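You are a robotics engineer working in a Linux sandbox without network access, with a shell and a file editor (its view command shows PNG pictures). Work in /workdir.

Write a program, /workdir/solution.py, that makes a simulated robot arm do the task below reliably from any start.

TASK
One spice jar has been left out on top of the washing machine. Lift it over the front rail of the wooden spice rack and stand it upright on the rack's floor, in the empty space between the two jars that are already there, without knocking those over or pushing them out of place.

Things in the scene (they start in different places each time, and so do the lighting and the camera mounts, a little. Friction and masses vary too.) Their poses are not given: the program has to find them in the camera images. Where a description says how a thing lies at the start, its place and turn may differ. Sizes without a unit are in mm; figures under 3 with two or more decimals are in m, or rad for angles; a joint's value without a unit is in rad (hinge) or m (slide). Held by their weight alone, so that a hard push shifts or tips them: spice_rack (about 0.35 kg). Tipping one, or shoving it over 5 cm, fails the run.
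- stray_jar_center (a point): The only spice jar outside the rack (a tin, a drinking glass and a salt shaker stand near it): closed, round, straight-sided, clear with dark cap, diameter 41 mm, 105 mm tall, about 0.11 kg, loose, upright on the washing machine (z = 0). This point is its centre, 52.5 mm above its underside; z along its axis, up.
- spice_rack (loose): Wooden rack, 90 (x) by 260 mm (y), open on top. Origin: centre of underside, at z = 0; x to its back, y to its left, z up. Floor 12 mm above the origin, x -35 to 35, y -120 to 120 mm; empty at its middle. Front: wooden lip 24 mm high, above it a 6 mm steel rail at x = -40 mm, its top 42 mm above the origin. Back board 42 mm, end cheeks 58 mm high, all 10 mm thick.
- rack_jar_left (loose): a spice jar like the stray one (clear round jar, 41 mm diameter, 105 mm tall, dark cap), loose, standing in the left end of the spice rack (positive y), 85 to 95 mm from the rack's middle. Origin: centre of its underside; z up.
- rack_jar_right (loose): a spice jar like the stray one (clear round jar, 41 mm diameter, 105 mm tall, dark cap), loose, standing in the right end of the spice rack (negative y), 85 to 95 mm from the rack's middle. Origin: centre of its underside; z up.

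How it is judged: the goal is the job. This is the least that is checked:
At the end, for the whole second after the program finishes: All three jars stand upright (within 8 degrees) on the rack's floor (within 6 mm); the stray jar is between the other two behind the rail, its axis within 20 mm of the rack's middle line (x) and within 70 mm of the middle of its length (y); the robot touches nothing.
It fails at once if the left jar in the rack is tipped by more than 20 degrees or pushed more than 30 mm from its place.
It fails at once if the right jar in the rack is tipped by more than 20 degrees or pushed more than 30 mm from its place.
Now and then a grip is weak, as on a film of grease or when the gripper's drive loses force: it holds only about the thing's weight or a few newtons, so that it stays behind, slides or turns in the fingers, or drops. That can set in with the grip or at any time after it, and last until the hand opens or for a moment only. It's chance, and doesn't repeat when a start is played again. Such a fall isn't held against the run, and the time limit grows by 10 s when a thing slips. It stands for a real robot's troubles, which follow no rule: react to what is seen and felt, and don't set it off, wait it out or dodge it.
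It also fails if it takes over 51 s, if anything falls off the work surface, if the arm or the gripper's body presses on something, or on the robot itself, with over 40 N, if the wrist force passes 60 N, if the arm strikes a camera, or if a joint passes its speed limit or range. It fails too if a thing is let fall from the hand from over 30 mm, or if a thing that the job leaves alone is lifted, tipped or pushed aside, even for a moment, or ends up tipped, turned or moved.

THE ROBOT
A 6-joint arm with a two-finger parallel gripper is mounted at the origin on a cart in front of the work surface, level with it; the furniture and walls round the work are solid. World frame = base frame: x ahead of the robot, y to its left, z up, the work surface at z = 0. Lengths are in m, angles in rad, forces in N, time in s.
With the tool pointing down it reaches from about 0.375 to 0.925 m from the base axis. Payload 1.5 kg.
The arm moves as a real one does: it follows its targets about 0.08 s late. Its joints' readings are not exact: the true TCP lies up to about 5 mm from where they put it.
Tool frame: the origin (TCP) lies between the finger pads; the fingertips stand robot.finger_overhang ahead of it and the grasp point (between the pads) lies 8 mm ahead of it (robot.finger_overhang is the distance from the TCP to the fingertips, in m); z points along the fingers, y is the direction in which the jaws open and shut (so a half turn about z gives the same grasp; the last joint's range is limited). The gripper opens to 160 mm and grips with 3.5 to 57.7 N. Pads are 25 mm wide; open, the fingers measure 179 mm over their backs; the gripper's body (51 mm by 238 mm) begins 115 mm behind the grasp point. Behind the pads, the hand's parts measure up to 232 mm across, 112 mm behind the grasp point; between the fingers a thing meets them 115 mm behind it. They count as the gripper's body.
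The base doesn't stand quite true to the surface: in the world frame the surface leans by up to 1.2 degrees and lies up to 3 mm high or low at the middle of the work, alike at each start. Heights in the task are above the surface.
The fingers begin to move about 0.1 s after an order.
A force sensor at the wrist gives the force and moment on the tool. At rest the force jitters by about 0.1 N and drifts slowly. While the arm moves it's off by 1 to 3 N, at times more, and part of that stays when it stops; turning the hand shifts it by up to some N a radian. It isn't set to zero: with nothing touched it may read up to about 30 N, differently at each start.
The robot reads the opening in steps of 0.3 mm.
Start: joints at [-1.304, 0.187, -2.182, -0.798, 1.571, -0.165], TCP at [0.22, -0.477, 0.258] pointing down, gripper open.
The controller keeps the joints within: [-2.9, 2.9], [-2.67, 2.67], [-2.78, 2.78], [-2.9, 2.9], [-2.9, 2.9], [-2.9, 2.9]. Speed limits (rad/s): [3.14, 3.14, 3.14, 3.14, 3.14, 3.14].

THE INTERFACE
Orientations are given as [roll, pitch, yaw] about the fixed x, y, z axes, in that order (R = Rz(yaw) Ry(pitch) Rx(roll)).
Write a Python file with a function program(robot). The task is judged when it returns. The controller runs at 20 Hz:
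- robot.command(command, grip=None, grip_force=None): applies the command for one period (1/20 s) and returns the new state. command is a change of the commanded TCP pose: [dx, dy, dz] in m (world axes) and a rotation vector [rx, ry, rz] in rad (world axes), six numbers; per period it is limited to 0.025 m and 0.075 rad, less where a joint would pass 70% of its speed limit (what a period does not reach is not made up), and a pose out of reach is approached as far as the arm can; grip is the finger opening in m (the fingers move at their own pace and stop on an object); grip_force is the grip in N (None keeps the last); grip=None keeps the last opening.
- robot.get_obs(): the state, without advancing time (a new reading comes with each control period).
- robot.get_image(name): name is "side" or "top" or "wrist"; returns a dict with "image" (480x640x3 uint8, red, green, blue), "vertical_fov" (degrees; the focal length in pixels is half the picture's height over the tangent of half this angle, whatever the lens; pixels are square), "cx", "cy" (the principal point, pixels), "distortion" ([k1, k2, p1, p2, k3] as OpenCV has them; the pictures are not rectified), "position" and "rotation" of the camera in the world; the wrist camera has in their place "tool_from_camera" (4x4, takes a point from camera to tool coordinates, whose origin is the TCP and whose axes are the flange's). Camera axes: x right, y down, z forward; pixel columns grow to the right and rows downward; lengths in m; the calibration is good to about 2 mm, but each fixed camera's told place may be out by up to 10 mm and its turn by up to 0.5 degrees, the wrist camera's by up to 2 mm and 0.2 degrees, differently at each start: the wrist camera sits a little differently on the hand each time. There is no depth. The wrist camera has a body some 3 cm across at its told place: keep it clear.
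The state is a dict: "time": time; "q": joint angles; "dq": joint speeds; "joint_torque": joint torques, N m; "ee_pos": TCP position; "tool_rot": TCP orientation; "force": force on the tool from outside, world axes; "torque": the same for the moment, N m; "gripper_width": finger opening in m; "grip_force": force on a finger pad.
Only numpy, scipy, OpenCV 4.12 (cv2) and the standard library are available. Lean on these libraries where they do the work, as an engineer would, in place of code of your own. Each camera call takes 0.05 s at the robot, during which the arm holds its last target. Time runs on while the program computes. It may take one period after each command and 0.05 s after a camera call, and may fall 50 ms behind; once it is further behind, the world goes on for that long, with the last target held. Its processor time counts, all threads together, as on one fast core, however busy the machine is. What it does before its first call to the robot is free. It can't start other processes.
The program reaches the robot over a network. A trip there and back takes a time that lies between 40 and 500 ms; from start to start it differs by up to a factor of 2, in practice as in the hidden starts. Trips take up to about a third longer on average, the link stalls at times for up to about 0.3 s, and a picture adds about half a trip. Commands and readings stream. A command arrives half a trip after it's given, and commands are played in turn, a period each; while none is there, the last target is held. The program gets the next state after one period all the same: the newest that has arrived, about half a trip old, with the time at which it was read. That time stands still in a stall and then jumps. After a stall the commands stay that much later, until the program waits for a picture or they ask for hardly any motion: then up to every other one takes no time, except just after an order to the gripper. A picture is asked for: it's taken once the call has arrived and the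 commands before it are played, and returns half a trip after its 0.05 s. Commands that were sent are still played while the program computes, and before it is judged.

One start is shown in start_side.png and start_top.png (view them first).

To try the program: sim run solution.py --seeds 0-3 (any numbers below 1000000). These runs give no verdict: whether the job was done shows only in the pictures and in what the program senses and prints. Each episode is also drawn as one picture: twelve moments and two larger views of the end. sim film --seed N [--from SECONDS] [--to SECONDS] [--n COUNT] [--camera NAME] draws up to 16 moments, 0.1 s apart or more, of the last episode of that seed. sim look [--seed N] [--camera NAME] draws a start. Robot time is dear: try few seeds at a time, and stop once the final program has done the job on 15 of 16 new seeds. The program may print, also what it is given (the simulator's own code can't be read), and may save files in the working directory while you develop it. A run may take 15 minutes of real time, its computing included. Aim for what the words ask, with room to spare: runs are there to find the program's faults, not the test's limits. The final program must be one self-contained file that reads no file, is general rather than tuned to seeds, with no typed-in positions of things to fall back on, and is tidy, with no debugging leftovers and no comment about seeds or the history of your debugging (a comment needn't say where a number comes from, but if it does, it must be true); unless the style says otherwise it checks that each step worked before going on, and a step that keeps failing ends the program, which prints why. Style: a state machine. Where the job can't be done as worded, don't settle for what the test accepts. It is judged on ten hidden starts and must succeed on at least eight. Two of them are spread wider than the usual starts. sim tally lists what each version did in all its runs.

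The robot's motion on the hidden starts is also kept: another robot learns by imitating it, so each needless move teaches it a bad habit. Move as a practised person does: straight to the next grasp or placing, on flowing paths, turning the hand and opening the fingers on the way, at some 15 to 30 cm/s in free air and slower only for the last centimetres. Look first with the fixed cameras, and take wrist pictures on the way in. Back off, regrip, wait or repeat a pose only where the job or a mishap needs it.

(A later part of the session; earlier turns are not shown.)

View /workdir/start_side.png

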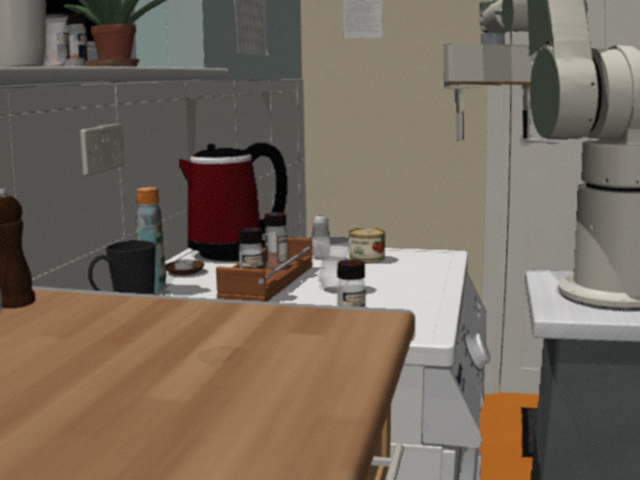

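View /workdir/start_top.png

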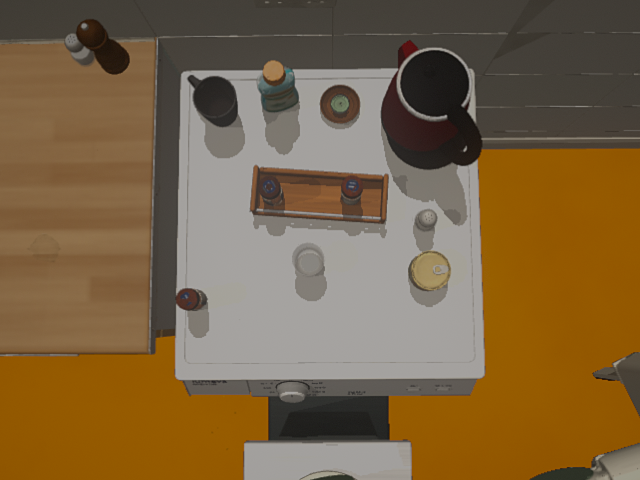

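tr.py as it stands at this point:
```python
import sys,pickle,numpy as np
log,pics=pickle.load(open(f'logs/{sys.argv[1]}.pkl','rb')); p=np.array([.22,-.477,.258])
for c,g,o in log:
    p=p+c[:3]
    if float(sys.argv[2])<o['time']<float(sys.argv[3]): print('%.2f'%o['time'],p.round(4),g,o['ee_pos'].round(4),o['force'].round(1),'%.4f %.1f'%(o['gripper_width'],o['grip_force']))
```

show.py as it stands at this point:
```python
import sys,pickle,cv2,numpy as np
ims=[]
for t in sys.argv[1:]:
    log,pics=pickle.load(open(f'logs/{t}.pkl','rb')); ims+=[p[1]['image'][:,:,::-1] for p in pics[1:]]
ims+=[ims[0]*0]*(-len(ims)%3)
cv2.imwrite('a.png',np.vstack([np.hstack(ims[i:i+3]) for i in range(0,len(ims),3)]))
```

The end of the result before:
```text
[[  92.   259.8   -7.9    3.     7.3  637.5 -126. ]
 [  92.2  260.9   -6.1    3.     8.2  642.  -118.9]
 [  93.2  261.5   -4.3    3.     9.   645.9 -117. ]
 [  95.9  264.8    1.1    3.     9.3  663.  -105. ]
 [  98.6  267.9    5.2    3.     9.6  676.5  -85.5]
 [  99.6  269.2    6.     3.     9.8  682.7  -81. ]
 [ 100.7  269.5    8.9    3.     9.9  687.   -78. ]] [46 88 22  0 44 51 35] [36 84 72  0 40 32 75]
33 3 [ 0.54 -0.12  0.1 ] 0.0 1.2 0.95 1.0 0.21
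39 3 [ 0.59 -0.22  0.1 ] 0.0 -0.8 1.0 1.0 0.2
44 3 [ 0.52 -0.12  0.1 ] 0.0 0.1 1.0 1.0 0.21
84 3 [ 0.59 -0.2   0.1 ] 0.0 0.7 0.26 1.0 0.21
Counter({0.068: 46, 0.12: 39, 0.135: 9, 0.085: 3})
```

```bash
cd /workdir; cat >> tail.py <<'E'
_ip=Job.in_place
def _ip2(s,cap):
    print('   END local',(s.rack.local(s.on_map(cap))*1000).round(1),'z',round(s.on_map(cap)[2]*1000),'gap',round(s.rack.local(s.gap)[1]*1000),'nb',(s.rack.local(s.neighbours)[:,1]*1000).round(),'level',round(s.level*1000,1)); return _ip(s,cap)
Job.in_place=_ip2
E
cat > short.py <<'E'
import sys,re
o=''
for l in sys.stdin:
    l=l.rstrip()
    m=re.match(r'\s+([\d.]+) s  (\w+)',l)
    if m: o+=f' {m[2]}@{m[1]}'
    elif l.startswith('seed') and 'drawn' in l: o+=' '+l.split('/')[-1]
    elif l.startswith('seed'): o+='\n'+l
    elif 'peaks' in l: o+=' '+l[l.index('{'):]+'\n  '
    elif 'printed' not in l: o+=' ['+l.strip()+']'
print(o)
E
cat solution.py tail.py > dev.py; sim run dev.py --seeds 10-15 | python3 short.py
```

```text

seed 10: ran (12.37 s, 0.22 s of it while the program computed) {'wrist_N': 15.59, 'joint_speed': 0.37}
   survey@0.0 approach@0.3 inspect@2.2 grasp@2.7 grip@3.6 carry@4.1 aim@6.1 set_down@6.7 release@9.3 inspect@10.5 [END local [-0.3 -0. ] z 119 gap -1 nb [-86.  84.] level 6.3] [The jar stands in the rack.] [LOG 00227]
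seed 11: ran (12.47 s, 0.22 s of it while the program computed) {'wrist_N': 15.65, 'joint_speed': 0.39}
   survey@0.0 approach@0.3 inspect@3.2 grasp@3.6 grip@4.5 carry@5.2 aim@6.4 set_down@7.0 release@9.3 inspect@10.6 [END local [ -2.1 -14.9] z 124 gap -12 nb [-86.  62.] level 2.8] [The jar stands in the rack.] [LOG 79240]
seed 12: ran (15.83 s, 0.23 s of it while the program computed) {'wrist_N': 17.33, 'joint_speed': 0.3}
   survey@0.0 approach@0.3 inspect@2.7 grasp@3.3 grip@4.2 carry@4.7 slipped@5.6 [the jar slipped from the hand] approach@5.6 inspect@6.3 grasp@6.8 grip@7.7 carry@8.3 aim@10.1 set_down@10.5 release@12.7 inspect@13.9 [END local [ -2.9 -18.1] z 124 gap -18 nb [-85.  48.] level 4.7] [The jar stands in the rack.] [LOG 78277]
seed 13: ran (12.06 s, 0.21 s of it while the program computed) {'wrist_N': 17.99, 'joint_speed': 0.32}
   survey@0.0 approach@0.2 inspect@3.1 grasp@3.6 grip@4.4 carry@5.0 aim@6.0 set_down@6.5 release@8.7 inspect@10.1 [END local [ -2.2 -11.8] z 117 gap -12 nb [-67.  42.] level 5.1] [The jar stands in the rack.] [LOG 40848]
seed 14: ran (10.97 s, 0.2 s of it while the program computed) {'wrist_N': 12.3, 'joint_speed': 0.24}
   survey@0.0 approach@0.2 inspect@3.0 grasp@3.3 grip@4.2 carry@4.7 aim@5.7 set_down@6.0 release@8.1 inspect@9.3 [END local [-1.8 -4.6] z 120 gap -4 nb [-88.  80.] level 4.4] [The jar stands in the rack.] [LOG 85571]
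seed 15: ran (12.64 s, 0.2 s of it while the program computed) {'wrist_N': 19.69, 'joint_speed': 0.42}
   survey@0.0 approach@0.3 inspect@2.4 grasp@2.9 grip@3.7 carry@4.2 aim@6.0 set_down@6.5 release@9.2 inspect@10.6 [END local [  0.4 -25.7] z 120 gap -27 nb [-86.  31.] level 6.6] [The jar stands in the rack.] [LOG 46492] film_34_10.png film_34_11.png film_34_12.png film_34_13.png film_34_14.png film_34_15.png [6 run]
```

View /workdir/pics/film_34_13.png

```bash
cd /workdir; python3 tr.py 78277 4.3 6.4;  python3 tr.py 46492 6.4 10.2; python3 show.py 78277 40848 46492
```

View /workdir/a.png

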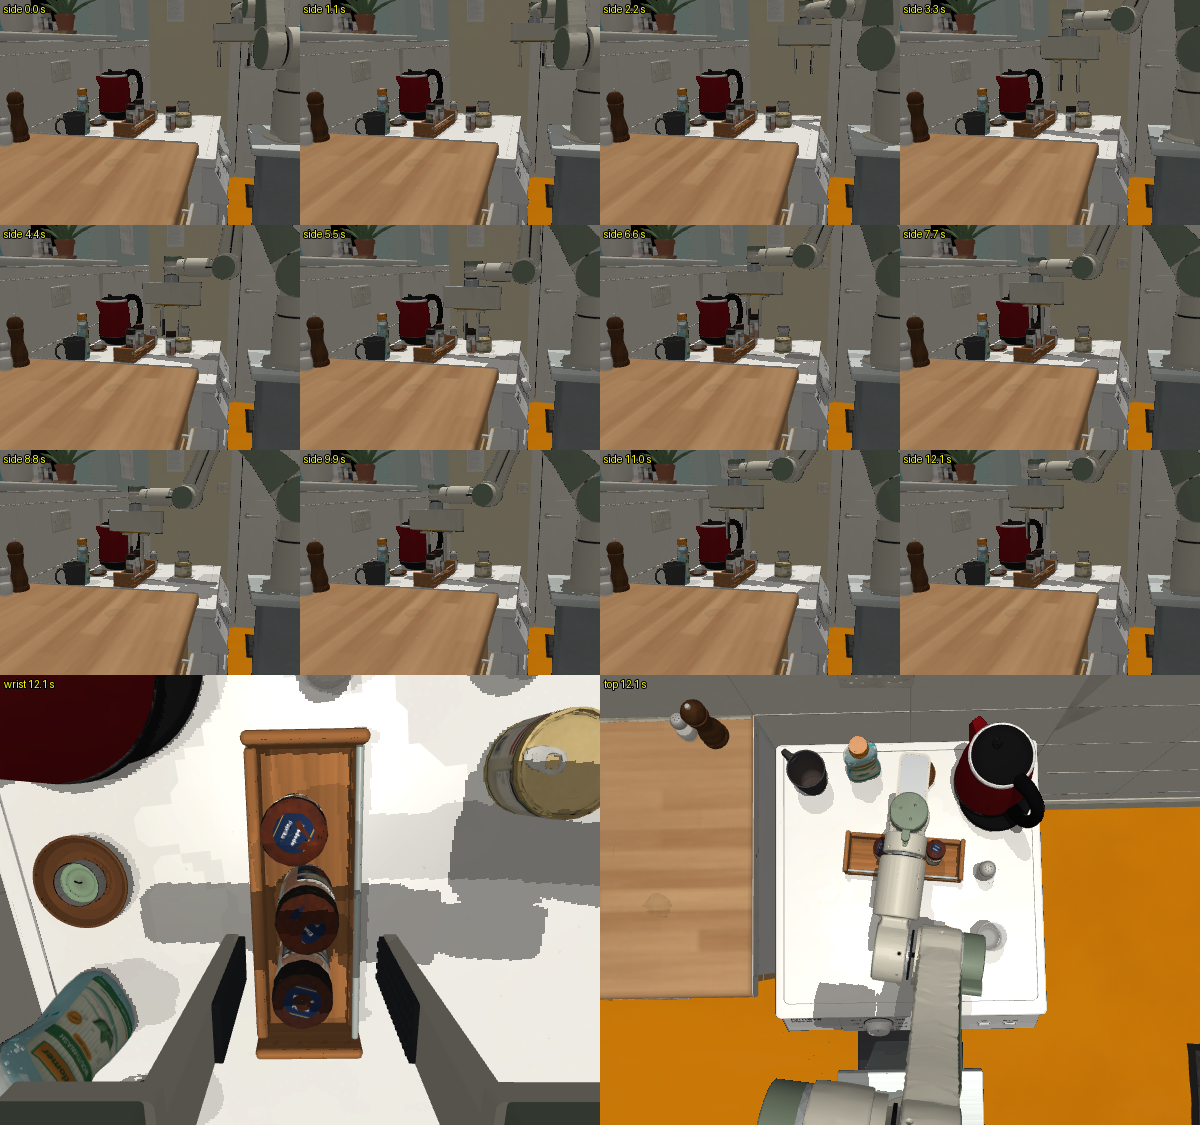

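```text
4.33 [ 0.4978 -0.1422  0.0787] 0.0 [ 0.4973 -0.1424  0.0874] [ 2.5  9.8 -3. ] 0.0639 0.0
4.38 [ 0.4978 -0.1422  0.0787] 0.0 [ 0.4975 -0.1425  0.0844] [ 2.7  9.4 -2.8] 0.0639 0.0
4.43 [ 0.4978 -0.1422  0.0787] 0.0 [ 0.4976 -0.1426  0.0812] [ 2.   9.1 -2.4] 0.0639 0.0
4.48 [ 0.4978 -0.1422  0.0787] 0.0 [ 0.4977 -0.1426  0.0791] [ 2.6  9.3 -2.5] 0.0639 0.0
4.53 [ 0.4978 -0.1422  0.0787] 0.0 [ 0.4974 -0.1425  0.0778] [ 2.   9.2 -2.7] 0.0639 0.0
4.55 [ 0.4978 -0.1422  0.0787] 0.0 [ 0.4973 -0.1425  0.0775] [ 2.   9.2 -2.9] 0.0639 0.0
4.59 [ 0.4978 -0.1422  0.0787] 0.0 [ 0.4974 -0.1425  0.0776] [ 1.8  9.1 -2.6] 0.0636 0.0
4.68 [ 0.4978 -0.1422  0.0787] 0.0 [ 0.4979 -0.1427  0.0784] [ 2.5  9.3 -2.3] 0.0515 0.0
4.74 [ 0.4978 -0.1422  0.0787] 0.0 [ 0.4981 -0.1427  0.0787] [ 1.7 11.2  0.4] 0.0406 8.0
4.78 [ 0.4978 -0.1422  0.0796] None [ 0.498  -0.1426  0.0787] [ 2.9  9.7 -2.4] 0.0406 12.0
4.83 [ 0.4978 -0.1422  0.0822] None [ 0.4979 -0.1427  0.0787] [ 2.7  9.1 -2.6] 0.0406 12.0
4.88 [ 0.4978 -0.1422  0.0865] None [ 0.4978 -0.1426  0.0787] [ 2.4  9.3 -2.1] 0.0406 12.0
4.93 [ 0.4978 -0.1422  0.0926] None [ 0.4978 -0.1426  0.0787] [ 2.3  9.4 -1.4] 0.0406 12.0
4.98 [ 0.4978 -0.1422  0.1004] None [ 0.4977 -0.1426  0.0787] [ 2.4  9.1 -1.6] 0.0406 8.8
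5.03 [ 0.4978 -0.1422  0.1099] None [ 0.4977 -0.1425  0.0787] [ 2.3  9.  -1.5] 0.0406 8.4
5.08 [ 0.4978 -0.1421  0.1211] None [ 0.4977 -0.1425  0.0787] [ 2.5  8.9 -1.9] 0.0406 8.4
5.12 [ 0.4976 -0.1409  0.1317] None [ 0.4976 -0.1424  0.0788] [ 2.6  8.7 -2.8] 0.0406 8.4
5.15 [ 0.4973 -0.1382  0.1405] None [ 0.4973 -0.1422  0.0789] [ 2.6  9.5 -3.4] 0.0406 8.4
5.22 [ 0.4967 -0.1344  0.1475] None [ 0.4962 -0.1417  0.0816] [ 2.   9.6 -4.3] 0.0406 8.4
5.28 [ 0.496  -0.1294  0.1532] None [ 0.4959 -0.1415  0.0863] [ 2.7  9.3 -4.2] 0.0406 8.4
5.34 [ 0.4951 -0.1232  0.1577] None [ 0.4958 -0.1414  0.0956] [ 3.1  8.9 -3.9] 0.0406 8.4
5.38 [ 0.494  -0.1155  0.161 ] None [ 0.4953 -0.1411  0.1027] [ 2.3  9.9 -4.2] 0.0406 8.4
5.42 [ 0.4927 -0.106   0.1631] None [ 0.495  -0.141   0.1092] [ 1.7  9.7 -4.9] 0.0403 8.4
5.47 [ 0.4911 -0.0946  0.1637] None [ 0.4953 -0.1409  0.1207] [ 1.3  8.1 -3.1] 0.0397 8.3
5.53 [ 0.4892 -0.0816  0.1637] None [ 0.4969 -0.1396  0.1366] [ 3.2  8.4 -1.2] 0.0176 0.0
5.58 [ 0.4883 -0.0751  0.1637] None [ 0.4974 -0.1374  0.1447] [ 2.9  8.5 -0.6] 0.0073 0.0
5.62 [ 0.488  -0.0732  0.1637] None [ 0.4969 -0.1334  0.1519] [ 2.3  9.1 -2.2] 0.0024 0.0
5.68 [ 0.488  -0.0732  0.1646] 0.064 [ 0.4963 -0.1271  0.1582] [ 2.7  7.7 -2.3] 0.0006 0.0
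5.73 [ 0.4881 -0.0736  0.167 ] 0.064 [ 0.4954 -0.1203  0.1621] [ 2.2  7.7 -2.3] 0.0006 0.0
5.78 [ 0.4884 -0.0755  0.1705] 0.064 [ 0.4943 -0.1132  0.1643] [ 2.8  8.3 -0.8] 0.0006 0.0
5.83 [ 0.4889 -0.0791  0.1737] 0.064 [ 0.4928 -0.103   0.1656] [ 3.4  8.  -0.3] 0.0006 0.0
5.88 [ 0.4897 -0.0849  0.1764] 0.064 [ 0.4905 -0.0909  0.1653] [ 3.2  8.3 -1. ] 0.0006 0.0
5.93 [ 0.4908 -0.0926  0.1783] 0.064 [ 0.4876 -0.0771  0.1642] [ 2.4 13.5 -2.1] 0.0006 0.0
5.99 [ 0.4922 -0.1022  0.1794] 0.064 [ 0.4861 -0.0715  0.1634] [ 1.8 11.2 -2.5] 0.0006 0.0
6.03 [ 0.4936 -0.1127  0.1797] 0.064 [ 0.4862 -0.0711  0.1635] [ 2.5 10.3 -2.6] 0.0006 0.0
6.08 [ 0.4949 -0.1217  0.1797] 0.064 [ 0.4864 -0.0721  0.1646] [ 2.4  8.7 -2.3] 0.0048 0.0
6.14 [ 0.496  -0.1291  0.1797] 0.064 [ 0.4865 -0.0733  0.1674] [ 1.5 10.2 -2.7] 0.0145 0.0
6.16 [ 0.4968 -0.1349  0.1797] 0.064 [ 0.4867 -0.0743  0.1686] [ 1.5  9.9 -2.5] 0.0176 0.0
6.19 [ 0.4974 -0.139   0.1797] 0.064 [ 0.4876 -0.0768  0.1714] [ 1.5 10.5 -2.1] 0.0242 0.0
6.28 [ 0.4977 -0.1414  0.1797] 0.064 [ 0.4905 -0.087   0.1778] [ 1.6 10.5 -1. ] 0.0409 0.0
6.33 [ 0.4978 -0.1422  0.1797] 0.064 [ 0.492  -0.0958  0.1799] [ 1.9  9.3 -1.7] 0.0509 0.0
6.51 [0.5164 0.0177 0.2006] None [0.514  0.0181 0.1998] [-0.5 -1.7  1.4] 0.0406 12.0
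6.56 [0.5188 0.0174 0.2006] None [0.5142 0.0179 0.1999] [-0.4 -2.   1.5] 0.0406 12.0
6.57 [0.523  0.0169 0.2006] None [0.5143 0.0179 0.2   ] [-0.4 -2.1  1.5] 0.0406 12.0
6.57 [0.5288 0.0163 0.2006] None [0.5143 0.0179 0.2   ] [-0.4 -2.1  1.5] 0.0406 12.0
6.57 [0.5362 0.0154 0.2006] None [0.5143 0.0179 0.2   ] [-0.4 -2.1  1.5] 0.0406 12.0
6.57 [0.5454 0.0143 0.2006] None [0.5143 0.0179 0.2   ] [-0.4 -2.1  1.5] 0.0406 12.0
6.57 [0.5559 0.0131 0.2002] None [0.5143 0.0179 0.2   ] [-0.4 -2.1  1.5] 0.0406 12.0
6.86 [0.5652 0.012  0.1984] None [0.515  0.0178 0.2001] [-0.6 -1.9  1.8] 0.0406 12.0
6.89 [0.5729 0.0111 0.1954] None [0.5151 0.0179 0.2001] [-0.5 -2.   1.8] 0.0406 12.0
6.97 [0.5791 0.0104 0.1913] None [0.5151 0.0178 0.2001] [-0.6 -1.9  1.7] 0.0406 12.0
7.01 [0.5841 0.0098 0.1859] None [0.5152 0.0178 0.2001] [-0.7 -2.   2. ] 0.0406 12.0
7.06 [0.5879 0.0093 0.1793] None [0.5155 0.0178 0.2   ] [-1.5 -1.8  2. ] 0.0406 12.0
7.10 [0.5906 0.009  0.1712] None [0.5167 0.0177 0.1999] [-1.4 -1.8  1.6] 0.0406 12.0
7.16 [0.5921 0.0088 0.1614] None [0.5205 0.0172 0.1999] [-1.4 -2.5  1.1] 0.0406 12.0
7.19 [0.5923 0.0088 0.1501] None [0.524  0.0167 0.1999] [-1.3 -2.2  1.3] 0.0406 12.0
7.26 [0.5923 0.0088 0.1402] None [0.5332 0.0155 0.2001] [-1.3 -2.2  1.6] 0.0406 12.0
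7.30 [0.5923 0.0088 0.1318] None [0.5403 0.0145 0.2   ] [-2.2 -2.6  2. ] 0.0406 12.0
7.35 [0.5923 0.0088 0.125 ] None [0.5502 0.0133 0.1998] [-0.5 -1.8  1.7] 0.0406 12.0
7.40 [0.5923 0.0088 0.1193] None [0.5611 0.0119 0.1994] [ 0.4 -2.3  1.9] 0.0406 12.0
7.45 [0.5923 0.0088 0.1147] None [0.5709 0.0106 0.1978] [ 1.  -2.3  3.4] 0.0406 12.0
7.48 [0.5923 0.0088 0.1108] None [0.576  0.01   0.1956] [ 1.3 -2.3  3.2] 0.0406 12.0
7.53 [0.5923 0.0088 0.1077] None [0.5816 0.0093 0.1907] [ 0.1 -2.   3.3] 0.0406 12.0
7.59 [0.5923 0.0088 0.1051] None [0.5865 0.0088 0.1835] [-0.1 -2.5  1.7] 0.0406 12.0
7.62 [0.5923 0.0088 0.103 ] None [0.589  0.0085 0.1789] [-0.2 -2.8  2.5] 0.0406 12.0
7.69 [0.5923 0.0088 0.1012] None [0.5928 0.0081 0.1682] [-0.2 -2.2  3.1] 0.0406 12.0
7.72 [0.5923 0.0088 0.0998] None [0.594  0.0079 0.1617] [-0.1 -2.5  2.1] 0.0406 12.0
7.78 [0.5923 0.0088 0.0986] None [0.5947 0.0078 0.1509] [ 0.6 -2.5  2.7] 0.0406 12.0
7.86 [0.5923 0.0088 0.0976] None [0.5923 0.0081 0.1322] [ 0.1 -3.5  0.4] 0.0406 12.0
7.91 [0.5923 0.0088 0.0968] None [0.5913 0.0083 0.1237] [-0.2 -2.6  0.3] 0.0406 12.0
7.97 [0.5923 0.0088 0.0962] None [0.5916 0.0082 0.1168] [-1.1 -1.8  0.3] 0.0406 12.0
8.02 [0.5923 0.0088 0.0956] None [0.5921 0.0081 0.1124] [-0.8 -1.9  1. ] 0.0406 12.0
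8.06 [0.5923 0.0088 0.0955] None [0.5924 0.0081 0.1095] [-0.2 -1.8  1.9] 0.0406 12.0
8.11 [0.5923 0.0088 0.0954] None [0.5926 0.0082 0.1068] [-0.9 -1.7  1.3] 0.0406 12.0
8.17 [0.5923 0.0088 0.0949] None [0.5927 0.0084 0.1044] [-0.4 -1.9  2.1] 0.0406 12.0
8.21 [0.5923 0.0088 0.0944] None [0.5927 0.0085 0.1029] [-0.4 -2.1  2. ] 0.0406 12.0
8.26 [0.5923 0.0088 0.0939] None [0.5927 0.0086 0.1014] [-0.5 -1.8  2. ] 0.0406 12.0
8.29 [0.5923 0.0088 0.0934] None [0.5927 0.0087 0.1005] [-0.7 -2.   1.9] 0.0406 12.0
8.35 [0.5923 0.0088 0.0929] None [0.5926 0.0088 0.0991] [-0.8 -1.9  1.6] 0.0406 12.0
8.41 [0.5923 0.0088 0.0924] None [0.5925 0.0089 0.0979] [-0.9 -2.2  1.5] 0.0406 12.0
8.46 [0.5923 0.0088 0.0919] None [0.5925 0.0089 0.0971] [-0.6 -2.4  1.7] 0.0406 12.0
8.51 [0.5923 0.0088 0.0914] None [0.5924 0.0089 0.0963] [-0.4 -2.4  1.8] 0.0406 12.0
8.56 [0.5923 0.0088 0.0909] None [0.5924 0.009  0.0957] [-0.5 -2.2  1.8] 0.0406 12.0
8.60 [0.5923 0.0088 0.0904] None [0.5922 0.009  0.0953] [-0.6 -1.8  1.6] 0.0406 12.0
8.66 [0.5923 0.0088 0.0899] None [0.5923 0.009  0.0949] [-0.6 -2.1  1.7] 0.0406 12.0
8.68 [0.5923 0.0088 0.0894] None [0.5923 0.009  0.0949] [-0.6 -1.9  1.7] 0.0406 12.0
8.72 [0.5923 0.0088 0.0889] None [0.5924 0.009  0.0945] [-0.4 -1.9  1.8] 0.0406 12.0
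8.80 [0.5923 0.0088 0.0884] None [0.5922 0.009  0.0935] [-0.2 -2.3  1.8] 0.0406 12.0
8.84 [0.5923 0.0088 0.0879] None [0.5921 0.009  0.093 ] [-0.7 -1.9  1.8] 0.0406 12.0
8.92 [0.5923 0.0088 0.0874] None [0.5921 0.009  0.0921] [-0.5 -2.3  1.7] 0.0406 12.0
8.97 [0.5923 0.0088 0.0869] None [0.5921 0.009  0.0916] [-0.5 -2.2  1.8] 0.0406 12.0
9.01 [0.5923 0.0088 0.0864] None [0.5921 0.009  0.0912] [-0.4 -2.3  1.8] 0.0406 12.0
9.05 [0.5923 0.0088 0.0859] None [0.5921 0.009  0.0907] [-0.6 -2.2  2. ] 0.0406 12.0
9.10 [0.5923 0.0088 0.0854] None [0.5921 0.009  0.0902] [-0.4 -2.   1.9] 0.0406 12.0
9.17 [0.5923 0.0088 0.0849] None [0.5923 0.009  0.0898] [-0.8 -2.2  4.4] 0.0406 12.0
9.18 [0.5923 0.0088 0.0898] None [0.5924 0.009  0.0898] [-0.7 -1.9  4.2] 0.0406 12.0
9.18 [0.5923 0.0088 0.0898] 0.064 [0.5924 0.009  0.0898] [-0.7 -1.9  4.2] 0.0406 12.0
9.18 [0.5923 0.0088 0.0898] 0.064 [0.5924 0.009  0.0898] [-0.7 -1.9  4.2] 0.0406 12.0
9.18 [0.5923 0.0088 0.0898] 0.064 [0.5924 0.009  0.0898] [-0.7 -1.9  4.2] 0.0406 12.0
9.18 [0.5923 0.0088 0.0898] 0.064 [0.5924 0.009  0.0898] [-0.7 -1.9  4.2] 0.0406 12.0
9.44 [0.5923 0.0088 0.0898] 0.064 [0.5947 0.0088 0.0897] [-2.8 -1.8 16.7] 0.0406 12.1
9.51 [0.5923 0.0088 0.0898] 0.064 [0.5952 0.0087 0.0896] [-2.9 -2.1 18.4] 0.0406 12.1
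9.52 [0.5923 0.0088 0.0898] 0.064 [0.5953 0.0087 0.0896] [-2.8 -1.9 19. ] 0.0406 12.1
9.57 [0.5923 0.0088 0.0898] 0.064 [0.5956 0.0086 0.0895] [-3.5 -1.8 20.6] 0.0406 12.1
9.66 [0.5923 0.0088 0.0898] 0.064 [0.5962 0.0086 0.0894] [-3.  -1.7 22.2] 0.0406 12.1
9.71 [0.5923 0.0088 0.0898] 0.064 [0.595  0.0086 0.0895] [ 1.5 -2.3  6.9] 0.0406 11.9
9.76 [0.5923 0.0088 0.0898] 0.064 [0.5929 0.0089 0.0897] [-1.9 -2.9  3.7] 0.0409 2.6
9.81 [0.5923 0.0088 0.0898] 0.064 [0.5927 0.0092 0.0896] [-0.1 -2.   3.3] 0.0464 0.0
9.85 [0.5923 0.0088 0.0906] None [0.5923 0.009  0.0893] [-0.6 -2.1  3.2] 0.0530 0.0
9.88 [0.5923 0.0088 0.093 ] None [0.5921 0.0089 0.0891] [-0.6 -2.5  2.7] 0.0585 0.0
9.93 [0.5923 0.0088 0.0971] None [0.5921 0.0092 0.0891] [-0.6 -1.9  2.9] 0.0621 0.0
10.00 [0.5923 0.0088 0.1028] None [0.5922 0.0091 0.0892] [-0.2 -2.   3.2] 0.0636 0.0
10.05 [0.5923 0.0088 0.1101] None [0.592  0.009  0.0891] [-0.5 -2.1  3.3] 0.0639 0.0
10.11 [0.5923 0.0088 0.119 ] None [0.592  0.0092 0.0891] [-0.6 -1.7  3.5] 0.0639 0.0
10.13 [0.5923 0.0088 0.1295] None [0.592  0.0092 0.0891] [-0.5 -1.7  3.5] 0.0639 0.0
```

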